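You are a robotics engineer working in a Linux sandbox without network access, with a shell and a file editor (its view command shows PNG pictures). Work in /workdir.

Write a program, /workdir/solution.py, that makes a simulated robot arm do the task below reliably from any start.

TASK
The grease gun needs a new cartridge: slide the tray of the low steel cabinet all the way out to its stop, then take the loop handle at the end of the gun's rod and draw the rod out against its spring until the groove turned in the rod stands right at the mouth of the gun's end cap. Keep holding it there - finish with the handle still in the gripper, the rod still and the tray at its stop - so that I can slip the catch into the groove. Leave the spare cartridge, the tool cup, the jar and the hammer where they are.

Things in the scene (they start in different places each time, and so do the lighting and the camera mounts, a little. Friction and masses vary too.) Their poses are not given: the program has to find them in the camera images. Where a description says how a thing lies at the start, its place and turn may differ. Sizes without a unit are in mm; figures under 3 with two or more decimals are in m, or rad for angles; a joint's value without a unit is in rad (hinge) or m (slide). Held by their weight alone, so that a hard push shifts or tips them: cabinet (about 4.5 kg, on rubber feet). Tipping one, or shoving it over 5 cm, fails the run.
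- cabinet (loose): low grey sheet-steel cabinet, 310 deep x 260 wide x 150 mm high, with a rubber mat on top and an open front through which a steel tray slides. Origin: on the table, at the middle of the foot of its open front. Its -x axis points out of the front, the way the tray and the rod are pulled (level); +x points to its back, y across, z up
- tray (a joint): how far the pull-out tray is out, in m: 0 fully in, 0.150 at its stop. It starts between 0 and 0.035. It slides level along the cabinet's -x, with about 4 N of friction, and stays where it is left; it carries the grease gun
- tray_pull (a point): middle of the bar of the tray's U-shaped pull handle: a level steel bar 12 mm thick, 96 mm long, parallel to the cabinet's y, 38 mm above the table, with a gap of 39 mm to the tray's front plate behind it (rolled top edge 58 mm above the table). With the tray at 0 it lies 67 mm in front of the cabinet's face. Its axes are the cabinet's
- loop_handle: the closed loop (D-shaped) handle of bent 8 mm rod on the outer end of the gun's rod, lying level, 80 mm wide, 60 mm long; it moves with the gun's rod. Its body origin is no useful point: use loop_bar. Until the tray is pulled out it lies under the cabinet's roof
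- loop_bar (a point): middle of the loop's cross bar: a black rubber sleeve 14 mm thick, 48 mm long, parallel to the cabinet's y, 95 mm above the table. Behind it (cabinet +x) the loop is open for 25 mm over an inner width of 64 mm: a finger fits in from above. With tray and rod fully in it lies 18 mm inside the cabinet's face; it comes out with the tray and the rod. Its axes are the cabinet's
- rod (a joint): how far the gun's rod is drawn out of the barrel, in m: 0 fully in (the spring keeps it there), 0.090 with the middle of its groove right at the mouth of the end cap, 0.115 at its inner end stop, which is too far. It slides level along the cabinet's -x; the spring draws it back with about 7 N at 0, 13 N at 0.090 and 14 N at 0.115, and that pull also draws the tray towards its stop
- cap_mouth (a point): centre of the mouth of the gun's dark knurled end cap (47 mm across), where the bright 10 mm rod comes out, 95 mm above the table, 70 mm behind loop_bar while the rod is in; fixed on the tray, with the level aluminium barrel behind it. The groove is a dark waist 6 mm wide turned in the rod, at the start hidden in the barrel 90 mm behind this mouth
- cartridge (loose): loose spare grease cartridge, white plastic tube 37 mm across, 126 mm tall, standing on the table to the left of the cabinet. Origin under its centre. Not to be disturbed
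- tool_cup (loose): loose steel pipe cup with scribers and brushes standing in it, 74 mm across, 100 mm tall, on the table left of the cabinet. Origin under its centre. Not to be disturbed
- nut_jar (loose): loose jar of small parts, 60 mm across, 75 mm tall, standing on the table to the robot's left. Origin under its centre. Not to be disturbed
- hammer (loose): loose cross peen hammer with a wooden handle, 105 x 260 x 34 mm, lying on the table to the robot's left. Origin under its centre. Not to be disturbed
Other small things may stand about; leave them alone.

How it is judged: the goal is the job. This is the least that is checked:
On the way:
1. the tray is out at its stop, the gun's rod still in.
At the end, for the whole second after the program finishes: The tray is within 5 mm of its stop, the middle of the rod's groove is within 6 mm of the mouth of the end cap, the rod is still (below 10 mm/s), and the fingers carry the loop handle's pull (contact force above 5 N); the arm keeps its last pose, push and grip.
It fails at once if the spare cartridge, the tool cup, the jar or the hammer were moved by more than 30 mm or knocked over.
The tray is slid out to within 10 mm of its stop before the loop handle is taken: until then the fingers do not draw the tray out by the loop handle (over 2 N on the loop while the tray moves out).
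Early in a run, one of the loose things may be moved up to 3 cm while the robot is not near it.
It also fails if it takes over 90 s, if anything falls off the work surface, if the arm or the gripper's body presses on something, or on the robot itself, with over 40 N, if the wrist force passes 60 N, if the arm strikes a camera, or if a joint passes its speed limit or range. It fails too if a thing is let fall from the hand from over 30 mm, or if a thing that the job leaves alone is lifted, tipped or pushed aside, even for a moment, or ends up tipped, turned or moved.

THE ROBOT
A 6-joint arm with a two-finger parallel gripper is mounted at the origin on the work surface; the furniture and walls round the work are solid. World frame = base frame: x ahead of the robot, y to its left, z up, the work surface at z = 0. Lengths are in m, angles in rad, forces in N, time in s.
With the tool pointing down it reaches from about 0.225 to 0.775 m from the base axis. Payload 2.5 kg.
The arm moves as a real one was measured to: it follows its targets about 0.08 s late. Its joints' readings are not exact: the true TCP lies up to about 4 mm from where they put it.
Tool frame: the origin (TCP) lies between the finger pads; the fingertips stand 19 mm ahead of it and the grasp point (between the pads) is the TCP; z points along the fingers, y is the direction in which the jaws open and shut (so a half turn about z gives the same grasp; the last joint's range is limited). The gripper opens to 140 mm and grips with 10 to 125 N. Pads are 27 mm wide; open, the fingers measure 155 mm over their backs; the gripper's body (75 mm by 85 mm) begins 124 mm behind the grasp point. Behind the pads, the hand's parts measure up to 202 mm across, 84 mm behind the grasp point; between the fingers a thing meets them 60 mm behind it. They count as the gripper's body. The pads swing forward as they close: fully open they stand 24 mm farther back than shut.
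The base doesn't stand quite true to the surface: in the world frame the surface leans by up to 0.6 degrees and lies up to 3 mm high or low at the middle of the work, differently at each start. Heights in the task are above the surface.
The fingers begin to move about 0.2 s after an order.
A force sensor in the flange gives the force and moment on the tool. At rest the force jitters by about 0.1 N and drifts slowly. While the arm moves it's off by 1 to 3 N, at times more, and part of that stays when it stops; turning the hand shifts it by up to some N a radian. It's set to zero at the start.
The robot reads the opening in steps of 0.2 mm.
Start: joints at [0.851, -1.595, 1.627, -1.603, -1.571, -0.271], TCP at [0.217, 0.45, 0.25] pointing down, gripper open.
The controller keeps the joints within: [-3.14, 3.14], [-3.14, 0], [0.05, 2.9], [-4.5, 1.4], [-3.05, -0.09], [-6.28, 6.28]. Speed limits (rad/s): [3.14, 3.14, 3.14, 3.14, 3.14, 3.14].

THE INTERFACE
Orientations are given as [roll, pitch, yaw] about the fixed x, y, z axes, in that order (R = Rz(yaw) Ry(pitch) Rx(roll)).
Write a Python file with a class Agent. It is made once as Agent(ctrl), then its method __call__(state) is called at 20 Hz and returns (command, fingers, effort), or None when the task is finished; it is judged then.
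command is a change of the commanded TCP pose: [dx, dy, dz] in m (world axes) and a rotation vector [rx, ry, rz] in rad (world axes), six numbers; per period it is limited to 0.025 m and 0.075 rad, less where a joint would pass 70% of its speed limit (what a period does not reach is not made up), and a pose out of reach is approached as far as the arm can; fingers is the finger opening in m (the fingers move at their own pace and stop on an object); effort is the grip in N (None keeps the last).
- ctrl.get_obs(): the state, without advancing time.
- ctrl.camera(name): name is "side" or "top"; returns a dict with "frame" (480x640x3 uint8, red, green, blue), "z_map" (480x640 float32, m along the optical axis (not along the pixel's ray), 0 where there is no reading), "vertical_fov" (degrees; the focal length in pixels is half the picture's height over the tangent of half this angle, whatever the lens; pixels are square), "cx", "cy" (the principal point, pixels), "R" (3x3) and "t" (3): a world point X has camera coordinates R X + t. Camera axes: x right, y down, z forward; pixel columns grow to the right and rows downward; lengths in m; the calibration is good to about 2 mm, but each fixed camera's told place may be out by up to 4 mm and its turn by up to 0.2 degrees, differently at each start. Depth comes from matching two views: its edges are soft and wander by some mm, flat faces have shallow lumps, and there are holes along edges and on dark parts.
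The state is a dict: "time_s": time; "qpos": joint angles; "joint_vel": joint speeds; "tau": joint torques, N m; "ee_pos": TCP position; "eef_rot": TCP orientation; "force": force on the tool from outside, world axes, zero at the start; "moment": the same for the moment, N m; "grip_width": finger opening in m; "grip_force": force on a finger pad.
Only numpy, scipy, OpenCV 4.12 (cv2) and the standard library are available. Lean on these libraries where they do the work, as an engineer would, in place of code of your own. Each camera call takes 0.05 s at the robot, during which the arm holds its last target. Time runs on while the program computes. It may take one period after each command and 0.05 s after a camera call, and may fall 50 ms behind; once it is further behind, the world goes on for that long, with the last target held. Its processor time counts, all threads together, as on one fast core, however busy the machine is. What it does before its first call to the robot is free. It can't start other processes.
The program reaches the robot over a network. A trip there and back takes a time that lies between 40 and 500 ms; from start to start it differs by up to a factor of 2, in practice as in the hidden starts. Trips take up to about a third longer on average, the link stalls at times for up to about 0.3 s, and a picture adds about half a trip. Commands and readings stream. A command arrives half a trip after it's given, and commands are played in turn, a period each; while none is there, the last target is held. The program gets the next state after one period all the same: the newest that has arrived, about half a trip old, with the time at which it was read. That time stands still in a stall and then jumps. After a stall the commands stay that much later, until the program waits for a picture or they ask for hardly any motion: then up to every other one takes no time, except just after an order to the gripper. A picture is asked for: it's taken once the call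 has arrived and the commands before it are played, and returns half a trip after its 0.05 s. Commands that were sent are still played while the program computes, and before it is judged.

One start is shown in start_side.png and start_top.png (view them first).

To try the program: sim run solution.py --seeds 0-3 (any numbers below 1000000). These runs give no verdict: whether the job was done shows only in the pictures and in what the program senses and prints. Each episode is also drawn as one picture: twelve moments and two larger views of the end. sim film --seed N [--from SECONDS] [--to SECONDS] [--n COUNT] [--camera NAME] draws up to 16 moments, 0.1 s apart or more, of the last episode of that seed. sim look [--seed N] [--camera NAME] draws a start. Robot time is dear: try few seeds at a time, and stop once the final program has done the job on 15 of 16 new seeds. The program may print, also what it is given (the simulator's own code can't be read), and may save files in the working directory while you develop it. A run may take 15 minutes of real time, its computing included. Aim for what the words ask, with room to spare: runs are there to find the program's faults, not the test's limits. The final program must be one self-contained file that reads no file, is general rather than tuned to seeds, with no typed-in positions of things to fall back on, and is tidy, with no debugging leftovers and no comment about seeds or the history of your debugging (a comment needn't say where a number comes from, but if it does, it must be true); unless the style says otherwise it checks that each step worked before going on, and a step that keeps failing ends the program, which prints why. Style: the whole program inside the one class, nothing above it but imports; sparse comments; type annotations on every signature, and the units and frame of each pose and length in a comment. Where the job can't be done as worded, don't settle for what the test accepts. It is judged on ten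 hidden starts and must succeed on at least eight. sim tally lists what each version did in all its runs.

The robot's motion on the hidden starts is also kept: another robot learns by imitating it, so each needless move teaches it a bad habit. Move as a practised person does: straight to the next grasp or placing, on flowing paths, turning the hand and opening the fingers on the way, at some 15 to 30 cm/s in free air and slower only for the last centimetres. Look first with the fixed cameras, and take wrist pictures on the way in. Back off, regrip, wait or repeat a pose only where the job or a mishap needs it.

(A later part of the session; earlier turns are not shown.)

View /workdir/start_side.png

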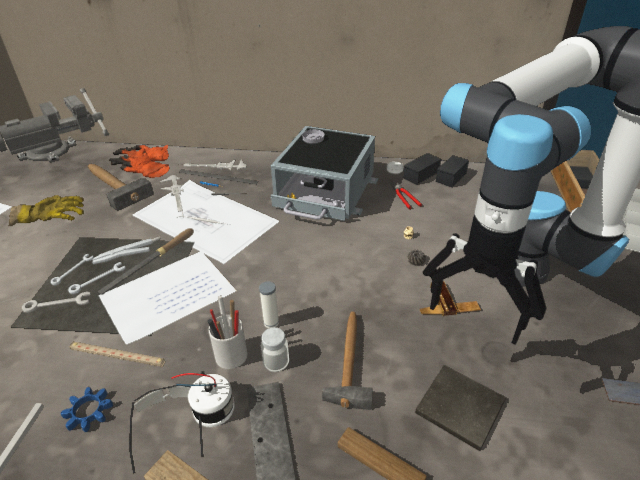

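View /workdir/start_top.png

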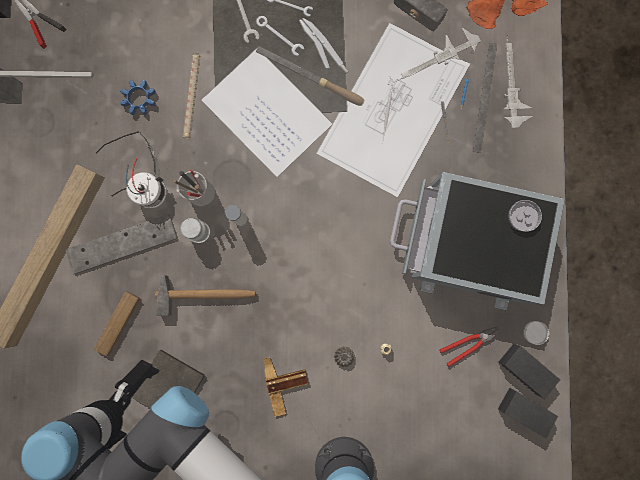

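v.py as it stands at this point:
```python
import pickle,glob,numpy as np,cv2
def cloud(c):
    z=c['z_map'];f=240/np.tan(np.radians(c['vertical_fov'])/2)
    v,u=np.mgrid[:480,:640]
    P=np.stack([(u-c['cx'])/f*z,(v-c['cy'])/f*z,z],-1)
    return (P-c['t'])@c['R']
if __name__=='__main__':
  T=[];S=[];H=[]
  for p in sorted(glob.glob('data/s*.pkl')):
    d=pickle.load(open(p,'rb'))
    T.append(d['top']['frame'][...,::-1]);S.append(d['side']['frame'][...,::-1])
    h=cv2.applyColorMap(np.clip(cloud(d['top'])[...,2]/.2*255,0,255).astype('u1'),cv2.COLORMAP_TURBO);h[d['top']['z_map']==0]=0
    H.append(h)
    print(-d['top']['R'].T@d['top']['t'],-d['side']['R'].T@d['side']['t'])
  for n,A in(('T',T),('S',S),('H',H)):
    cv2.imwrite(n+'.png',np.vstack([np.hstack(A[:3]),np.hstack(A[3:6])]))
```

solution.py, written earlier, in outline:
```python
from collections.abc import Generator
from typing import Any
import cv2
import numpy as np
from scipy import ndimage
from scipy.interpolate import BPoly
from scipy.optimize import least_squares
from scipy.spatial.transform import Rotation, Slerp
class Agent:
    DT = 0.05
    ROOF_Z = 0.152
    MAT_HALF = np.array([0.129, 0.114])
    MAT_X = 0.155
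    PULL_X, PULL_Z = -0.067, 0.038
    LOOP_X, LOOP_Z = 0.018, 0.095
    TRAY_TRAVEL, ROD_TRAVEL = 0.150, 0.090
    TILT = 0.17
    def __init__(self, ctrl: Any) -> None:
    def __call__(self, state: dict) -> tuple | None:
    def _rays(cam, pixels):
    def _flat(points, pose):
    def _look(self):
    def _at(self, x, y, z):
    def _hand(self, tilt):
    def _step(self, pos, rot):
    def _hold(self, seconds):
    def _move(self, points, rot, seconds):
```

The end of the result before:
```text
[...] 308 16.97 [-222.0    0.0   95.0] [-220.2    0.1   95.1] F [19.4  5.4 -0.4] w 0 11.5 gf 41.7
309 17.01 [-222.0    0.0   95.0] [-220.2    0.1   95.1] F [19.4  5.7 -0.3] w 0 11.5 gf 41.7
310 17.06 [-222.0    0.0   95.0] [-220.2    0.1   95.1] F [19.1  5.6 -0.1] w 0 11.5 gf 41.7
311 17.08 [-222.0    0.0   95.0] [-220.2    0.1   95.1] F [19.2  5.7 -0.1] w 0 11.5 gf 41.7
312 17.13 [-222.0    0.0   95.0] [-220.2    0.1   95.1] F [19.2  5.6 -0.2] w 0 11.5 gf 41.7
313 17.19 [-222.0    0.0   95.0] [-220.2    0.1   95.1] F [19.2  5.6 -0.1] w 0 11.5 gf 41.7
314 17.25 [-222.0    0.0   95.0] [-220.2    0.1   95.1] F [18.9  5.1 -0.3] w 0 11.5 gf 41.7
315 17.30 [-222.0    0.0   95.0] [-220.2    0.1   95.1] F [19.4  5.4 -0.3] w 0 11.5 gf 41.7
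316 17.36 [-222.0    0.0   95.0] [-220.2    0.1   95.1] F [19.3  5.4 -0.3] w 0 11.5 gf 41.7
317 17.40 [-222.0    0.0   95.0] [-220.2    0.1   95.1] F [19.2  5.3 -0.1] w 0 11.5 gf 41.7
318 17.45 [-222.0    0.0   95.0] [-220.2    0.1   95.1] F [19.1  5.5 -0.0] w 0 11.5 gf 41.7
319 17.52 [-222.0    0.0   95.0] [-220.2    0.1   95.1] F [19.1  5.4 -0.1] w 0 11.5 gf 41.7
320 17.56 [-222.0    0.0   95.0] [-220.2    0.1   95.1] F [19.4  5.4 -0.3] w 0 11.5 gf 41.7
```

```bash
cd /workdir; cat > solution.py <<'E'
from collections.abc import Callable, Generator
from typing import Any

import cv2
import numpy as np
from scipy.interpolate import BPoly, CubicHermiteSpline
from scipy.optimize import least_squares
from scipy.spatial.transform import Rotation, Slerp


class Agent:
    """Slides the cabinet's tray to its stop, then draws the grease gun's rod and holds it.

    Lengths are in m, angles in rad, forces in N, times in s. The cabinet frame has its
    origin at the foot of the open front, +x to the back and +z up; pulls go along its -x.
    """

    # A step yields commands and returns whether it worked.
    Step = Generator[tuple[np.ndarray, float, float], None, bool]

    DT = 0.05
    TRIES = 3

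    # Cabinet frame, m, with tray and rod fully in.
    MAT_X, MAT_Z = 0.155, 0.152
    MAT_HALF = (0.1285, 0.1135)
    PULL_X, PULL_Z = -0.067, 0.038
    LOOP_X, LOOP_Z = 0.018, 0.095
    TRAY_TRAVEL, ROD_TRAVEL = 0.150, 0.090

    # Finger openings, m: each puts the inner finger in the middle of the gap behind its bar.
    PULL_OPENING, LOOP_OPENING = 0.042, 0.032
    TILT = 0.17  # rad away from the cabinet, so that the knuckles clear its roof
    CREEP = 0.008  # m/s, while feeling for the tray's stop
    ARM_GIVE = 0.0018  # m that the arm yields to the fully drawn spring

    def __init__(self, ctrl: Any) -> None:
        self.ctrl = ctrl
        self.state = ctrl.get_obs()
        self.pos = np.array(self.state["ee_pos"], float)  # commanded TCP, world, m
        self.rot = Rotation.from_euler("xyz", self.state["eef_rot"])  # commanded, world
        self.fingers, self.effort = float(self.state["grip_width"]), 10.0  # m, N
        self.table = np.zeros(3)  # world, m: z = table @ (x, y, 1)
        self.mat: np.ndarray | None = None  # the roof mat's x, y (m) and yaw, world
        self.origin, self.axes = np.zeros(3), np.eye(3)  # cabinet frame in the world, m
        self.tray = 0.0  # m out
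        self.bias = 0.0  # felt minus seen position along cabinet x, m
        self.tare = np.zeros(3)  # force reading of the free hand, world, N
        self.steps = self._job()

    def __call__(self, state: dict[str, Any]) -> tuple[np.ndarray, float, float] | None:
        self.state = state
        try:
            return next(self.steps, None)
        except RuntimeError as error:
            print(f"Stopped: {error}")
            return None

    # The job

    def _job(self) -> Step:
        self._look()
        yield from self._retry(self._take_tray, "could not grip the tray's handle")
        yield from self._pull_tray()
        yield from self._retry(self._take_loop, "could not grip the loop handle")
        yield from self._draw_rod()
        return True

    def _retry(self, step: Callable[[], Step], complaint: str) -> Step:
        for _ in range(self.TRIES):
            if (yield from step()):
                return True
            print(f"Backing off: {complaint}")
            self.fingers = self.LOOP_OPENING
            yield from self._wait(lambda: self.state["grip_width"] > 0.025, 1.0)
            yield from self._move([self.pos + [0, 0, 0.06]], self.rot, 0.15, guard=np.inf)
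            self._look()
        raise RuntimeError(complaint)

    def _take_tray(self) -> Step:
        x = self.PULL_X - self.tray  # the bar, cabinet frame, m
        hand = self._hand(self.TILT)
        self.fingers, self.effort = self.PULL_OPENING, 15.0
        # The cabinet may be shifted until the hand is close, so look again from just
        # above the handle, with room for such a shift.
        path = [self._at(x - 0.025, 0.10)]
        if np.linalg.norm(path[0] - self.pos) > 0.2:
            path = [self._at(x - 0.15, 0.27), self._at(x - 0.04, 0.22), *path]
        if not (yield from self._move(path, hand, 0.32)):
            raise RuntimeError("the hand met something on its way to the cabinet")
        for _ in range(self.TRIES):
            before = self.origin
            self._look()
            if np.linalg.norm(self.origin - before) < 0.002:
                break
        path = [self._at(x - 0.004, 0.095), self._at(x - 0.004, 0.08), self._at(x, self.PULL_Z)]
        if not (yield from self._move(path, self._hand(self.TILT), 0.14)):
            return False
        return (yield from self._grip())

    def _pull_tray(self) -> Step:
        stop = self.PULL_X - self.TRAY_TRAVEL  # the bar at the stop, cabinet frame, m
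        # The hand comes upright on the way, which keeps it off things standing in front.
        path = [self._at(stop + 0.005, self.PULL_Z)]
        if not (yield from self._move(path, self._hand(0.0), 0.18, end_speed=self.CREEP)):
            raise RuntimeError("the tray jammed")
        friction = []
        while len(friction) < 3 or self._pull() < min(np.median(friction) + 4.0, 11.0):
            if not self._holding() or self._x(self.pos) < stop - 0.02:
                raise RuntimeError("lost the tray's handle or felt no stop")
            friction.append(self._pull())
            yield self._command(self.pos - self.CREEP * self.DT * self.axes[:, 0], self.rot)
        self.bias = self._x(self.state["ee_pos"]) - stop
        if abs(self.bias) > 0.015:
            raise RuntimeError("the tray jammed short of its stop")

        self.fingers = self.LOOP_OPENING
        for _ in range(round(2.0 / self.DT)):
            if not self._holding():
                return True
            # The cabinet may follow the hand a little once the tray is at its stop.
            self.shift = self._x(self.state["ee_pos"]) - stop - self.bias
            yield self._command(self.pos, self.rot)
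        raise RuntimeError("the fingers did not let go of the tray's handle")

    def _take_loop(self) -> Step:
        x = self.LOOP_X - self.TRAY_TRAVEL + self.bias + self.shift  # cabinet frame, m
        self.effort = 40.0
        over = self._at(self._x(self.pos), 0.16)
        path = [over, over, self._at(x, 0.17), self._at(x, 0.15), self._at(x, self.LOOP_Z)]
        if not (yield from self._move(path, self._hand(0.0), 0.22)):
            return False
        return (yield from self._grip())

    def _draw_rod(self) -> Step:
        missing = self.ROD_TRAVEL + self.ARM_GIVE  # m along cabinet -x
        for _ in range(self.TRIES):
            path = [self.pos - missing * self.axes[:, 0]]
            if not (yield from self._move(path, self.rot, 0.12)):
                raise RuntimeError("the rod jammed")
            # The rod is measured from where the cabinet stands now, in case it slid.
            self._look()
            yield from self._wait(lambda: np.abs(self.state["joint_vel"]).max() < 0.006, 1.0)
            if not self._holding() or self._pull() < 7.0:
                raise RuntimeError("the fingers do not carry the spring's pull")
            rod = self.LOOP_X - self.TRAY_TRAVEL + self.bias - self._x(self.state["ee_pos"])
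            missing = self.ROD_TRAVEL - rod
            if abs(missing) < 0.002:
                print(f"Holding the rod {rod * 1000:.1f} mm out against {self._pull():.1f} N")
                return True
        raise RuntimeError(f"the groove stays {missing * 1000:.1f} mm from the cap's mouth")

    # Motion and touch

    def _at(self, x: float, z: float) -> np.ndarray:
        """World point (m) for x, z (m) in the cabinet's middle plane."""
        return self.origin + self.axes @ [x, 0.0, z]

    def _x(self, point: np.ndarray) -> float:
        """Cabinet x (m) of a world point (m)."""
        return float((point - self.origin) @ self.axes[:, 0])

    def _hand(self, tilt: float) -> Rotation:
        """World orientation: fingers down, jaws along cabinet x, wrist leaning out by tilt."""
        down = Rotation.from_euler("xyz", [np.pi, 0.0, np.pi / 2])
        return Rotation.from_matrix(self.axes) * Rotation.from_euler("y", -tilt) * down

    def _pull(self) -> float:
        return float((self.state["force"] - self.tare) @ self.axes[:, 0])

    def _holding(self) -> bool:
        return 0.007 < self.state["grip_width"] < 0.017 and self.state["grip_force"] > 5.0

    def _command(self, pos: np.ndarray, rot: Rotation) -> tuple[np.ndarray, float, float]:
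        """One period's command to the world pose pos (m), rot."""
        change = np.concatenate([pos - self.pos, (rot * self.rot.inv()).as_rotvec()])
        self.pos, self.rot = pos, rot
        return change, self.fingers, self.effort

    def _wait(self, done: Callable[[], bool], timeout: float) -> Step:
        for _ in range(round(timeout / self.DT)):
            yield self._command(self.pos, self.rot)
            if done():
                return True
        return False

    def _move(self, points: list[np.ndarray], rot: Rotation, speed: float,
              end_speed: float = 0.0, guard: float = 28.0) -> Step:
        """Follows the Bezier curve with these world control points (m), peaking at speed (m/s).

        Gives up if the force changes by more than guard (N).
        """
        curve = BPoly(np.array([self.pos, *points])[:, None], [0, 1])
        knots = np.linspace(0, 1, 200)
        arc = np.append(0, np.cumsum(np.linalg.norm(np.diff(curve(knots), axis=0), axis=1)))
        periods = max(6, round(1.5 * arc[-1] / speed / self.DT))
        travel = CubicHermiteSpline([0, periods], [0, arc[-1]], [0, end_speed * self.DT])
        turn = Slerp([0, 1], Rotation.concatenate([self.rot, rot]))
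        start = np.array(self.state["force"])
        for s in travel(np.arange(1, periods + 1)):
            if np.linalg.norm(self.state["force"] - start) > guard:
                return False
            yield self._command(curve(np.interp(s, arc, knots)), turn(min(s / arc[-1], 1.0)))
        return True

    def _grip(self) -> Step:
        self.tare = np.array(self.state["force"])
        # Closing by degrees keeps the first finger from kicking the tray.
        for self.fingers in [*np.linspace(self.fingers, 0.010, 6)[1:], 0.0]:
            yield self._command(self.pos, self.rot)
        return (yield from self._wait(self._holding, 1.5))

    # Vision

    def _look(self) -> None:
        """Updates the cabinet frame from the top camera; the first look also finds the tray."""
        for _ in range(self.TRIES):
            if self._locate(self.ctrl.camera("top")):
                return
        raise RuntimeError("cannot find the cabinet in the top camera's picture")

    def _locate(self, cam: dict[str, Any]) -> bool:
        depth = cam["z_map"]
        focal = depth.shape[0] / 2 / np.tan(np.radians(cam["vertical_fov"]) / 2)
        row, col = np.indices(depth.shape)
        rays = np.dstack([col - cam["cx"], row - cam["cy"], np.full(depth.shape, focal)])
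        rays = rays @ (cam["R"] / focal)
        eye = -cam["R"].T @ cam["t"]
        cloud = eye + rays * depth[..., None]  # world, m
        if self.mat is None:
            self.table = self._fit_table(cloud[::4, ::4].reshape(-1, 3))
        up = np.append(-self.table[:2], 1.0)
        height = np.where(depth > 0, cloud @ up - self.table[2], np.nan)  # over the table, m

        rim = rays[self._mat_outline(cam["frame"], height)]
        rim = eye + rim * ((self.table[2] + self.MAT_Z - eye @ up) / (rim @ up))[:, None]
        mat = self._fit_mat(rim)
        if mat is None:
            return False
        if self.mat is None:
            low = (height > 0.025) & (height < 0.07)
            ends = [mat, mat + [0, 0, np.pi]]
            found = [self._find_pull(self._flat(cloud[low], end)) for end in ends]
            best = int(found[1][0] > found[0][0])
            if found[best][0] < 40:
                return False
            mat, self.tray = ends[best], found[best][1]

        self.mat = mat
        heading = np.array([np.cos(mat[2]), np.sin(mat[2])])
        back = np.append(heading, self.table[:2] @ heading)
        axes = np.column_stack([back, np.cross(up, back), up])
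        self.axes = axes / np.linalg.norm(axes, axis=0)
        front = mat[:2] - self.MAT_X * heading
        # The table lies within 3 mm of z = 0, which is closer than the depth can tell.
        self.origin = np.append(front, np.clip(self.table @ [*front, 1.0], -0.003, 0.003))
        return True

    @staticmethod
    def _fit_table(points: np.ndarray) -> np.ndarray:
        """Plane z = result @ (x, y, 1) through the table's part of these world points (m)."""
        points = points[(np.abs(points[:, 2]) < 0.02) & (np.hypot(*points[:, :2].T) < 0.85)]
        for tolerance in (0.01, 0.005, 0.003, 0.003):
            basis = np.insert(points[:, :2], 2, 1.0, axis=1)
            plane = np.linalg.lstsq(basis, points[:, 2], rcond=None)[0]
            points = points[np.abs(basis @ plane - points[:, 2]) < tolerance]
        return plane

    @staticmethod
    def _largest(mask: np.ndarray) -> np.ndarray:
        """The mask's largest blob, without specks and holes."""
        mask = cv2.morphologyEx(mask.astype(np.uint8), cv2.MORPH_OPEN, np.ones((3, 3)))
        outlines = cv2.findContours(mask, cv2.RETR_EXTERNAL, cv2.CHAIN_APPROX_SIMPLE)[0]
        largest = sorted(outlines, key=cv2.contourArea)[-1:]
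        return cv2.drawContours(np.zeros_like(mask), largest, -1, 1, cv2.FILLED)

    def _mat_outline(self, frame: np.ndarray, height: np.ndarray) -> np.ndarray:
        """Mask of the edge of the dark mat on the roof, where the arm does not hide it."""
        level = (np.abs(height - self.MAT_Z) < 0.015).astype(np.uint8)
        roof = self._largest(cv2.morphologyEx(level, cv2.MORPH_CLOSE, np.ones((3, 3)))) > 0
        if not roof.any():
            return roof
        # On a log scale, shaded steel still differs clearly from rubber.
        tone = (45 * np.log1p(cv2.cvtColor(frame, cv2.COLOR_RGB2GRAY), dtype="f4")).astype("u1")
        mat = self._largest(roof & (tone <= cv2.threshold(tone[roof], 0, 1, cv2.THRESH_OTSU)[0]))
        arm = cv2.dilate((height > self.MAT_Z + 0.04).astype(np.uint8), np.ones((15, 15)))
        return (mat > cv2.erode(mat, np.ones((3, 3)))) & (arm == 0)

    @staticmethod
    def _flat(points: np.ndarray, pose: np.ndarray) -> np.ndarray:
        """x, y (m) of world points (m) in the frame of the world pose x, y (m), yaw."""
        cos, sin = np.cos(pose[2]), np.sin(pose[2])
        return (points[:, :2] - pose[:2]) @ np.array([[cos, -sin], [sin, cos]])

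    def _fit_mat(self, rim: np.ndarray) -> np.ndarray | None:
        """World x, y (m) and yaw of the mat with these world edge points (m), if it fits."""
        if len(rim) < 150:
            return None
        pose = self.mat
        if pose is None:
            centre, size, angle = cv2.minAreaRect(rim[:, :2].astype(np.float32))
            pose = np.array([*centre, np.radians(angle + 90 * (size[0] < size[1]))])

        def outside(guess: np.ndarray) -> np.ndarray:
            return np.abs(self._flat(rim, guess)) - self.MAT_HALF

        for loss, scale in (("soft_l1", 0.005), ("cauchy", 0.002)):
            pose = least_squares(lambda p: outside(p).max(axis=1), pose, loss=loss, f_scale=scale).x
        on_edge = (np.abs(outside(pose)) < 0.003).sum(axis=0)
        return pose if on_edge.min() >= 50 and on_edge.sum() > 0.6 * len(rim) else None

    def _find_pull(self, points: np.ndarray) -> tuple[int, float]:
        """Score and tray travel (m) of a free-standing bar among these mat-frame points (m)."""
        travel = self.PULL_X - self.MAT_X - points[np.abs(points[:, 1]) < 0.04, 0]
        away = np.abs(travel - np.arange(-0.005, 0.042, 0.001)[:, None])
        score = (away < 0.007).sum(axis=1) - ((away > 0.012) & (away < 0.028)).sum(axis=1)
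        best = score.argmax()
        bar = travel[away[best] < 0.009]
        return int(score[best]), float(bar.mean()) if len(bar) else 0.0
E
cat > off.py <<'E'
import glob,pickle,time,numpy as np
from solution import Agent
from v import cloud
np.set_printoptions(precision=4,suppress=True)
class C:
    def __init__(s,o): s.o=o
    def get_obs(s): return s.o
for p in sorted(glob.glob('data/s*.pkl')):
    d=pickle.load(open(p,'rb'));a=Agent(C(d['obs']));t=time.process_time();print(a._locate(d['top']),a.mat,a.tray,time.process_time()-t)
for p in sorted(glob.glob('log/*.pkl')):
    d=pickle.load(open(p,'rb'));a=Agent(C(d['L'][0]));print(p)
    for n,k,c in d['pics']:
        if n=='top':t=time.process_time();print('  ',k,a._locate(c),a.mat,a.tray,time.process_time()-t)
E
OMP_NUM_THREADS=1 python3 off.py
```

```text
True [ 0.5842 -0.2634  4.7865] 0.002963330082454012 0.03429862
True [ 0.6445 -0.2471  4.7928] 0.031798640879299525 0.01786317000000004
True [ 0.6212 -0.2658  4.5336] 0.017489044595490093 0.019005400000000006
True [ 0.6834 -0.2866  5.3034] 0.009402589297517389 0.016674610000000034
True [ 0.7178 -0.1262  5.3233] 0.026207395541877457 0.01764876999999998
True [ 0.7023 -0.1823  4.8048] 0.031462180066333556 0.015425479999999991
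log/1799214385_1159.pkl
   0 True [ 0.5842 -0.2634  4.7865] 0.002963330082454012 0.019209429999999972
   52 True [ 0.5842 -0.2632  4.7855] 0.002963330082454012 0.01335987999999999
   99 True [ 0.5868 -0.2803  4.7867] 0.002963330082454012 0.014052040000000043
log/1799214471_1261.pkl
   0 True [ 0.5842 -0.2634  4.7865] 0.002963330082454012 0.018681500000000018
   64 True [ 0.5869 -0.2803  4.7867] 0.002963330082454012 0.014001600000000058
   244 True [ 0.5866 -0.2775  4.7873] 0.002963330082454012 0.013325169999999997
   321 True [ 0.5867 -0.2776  4.7872] 0.002963330082454012 0.012895679999999965
```

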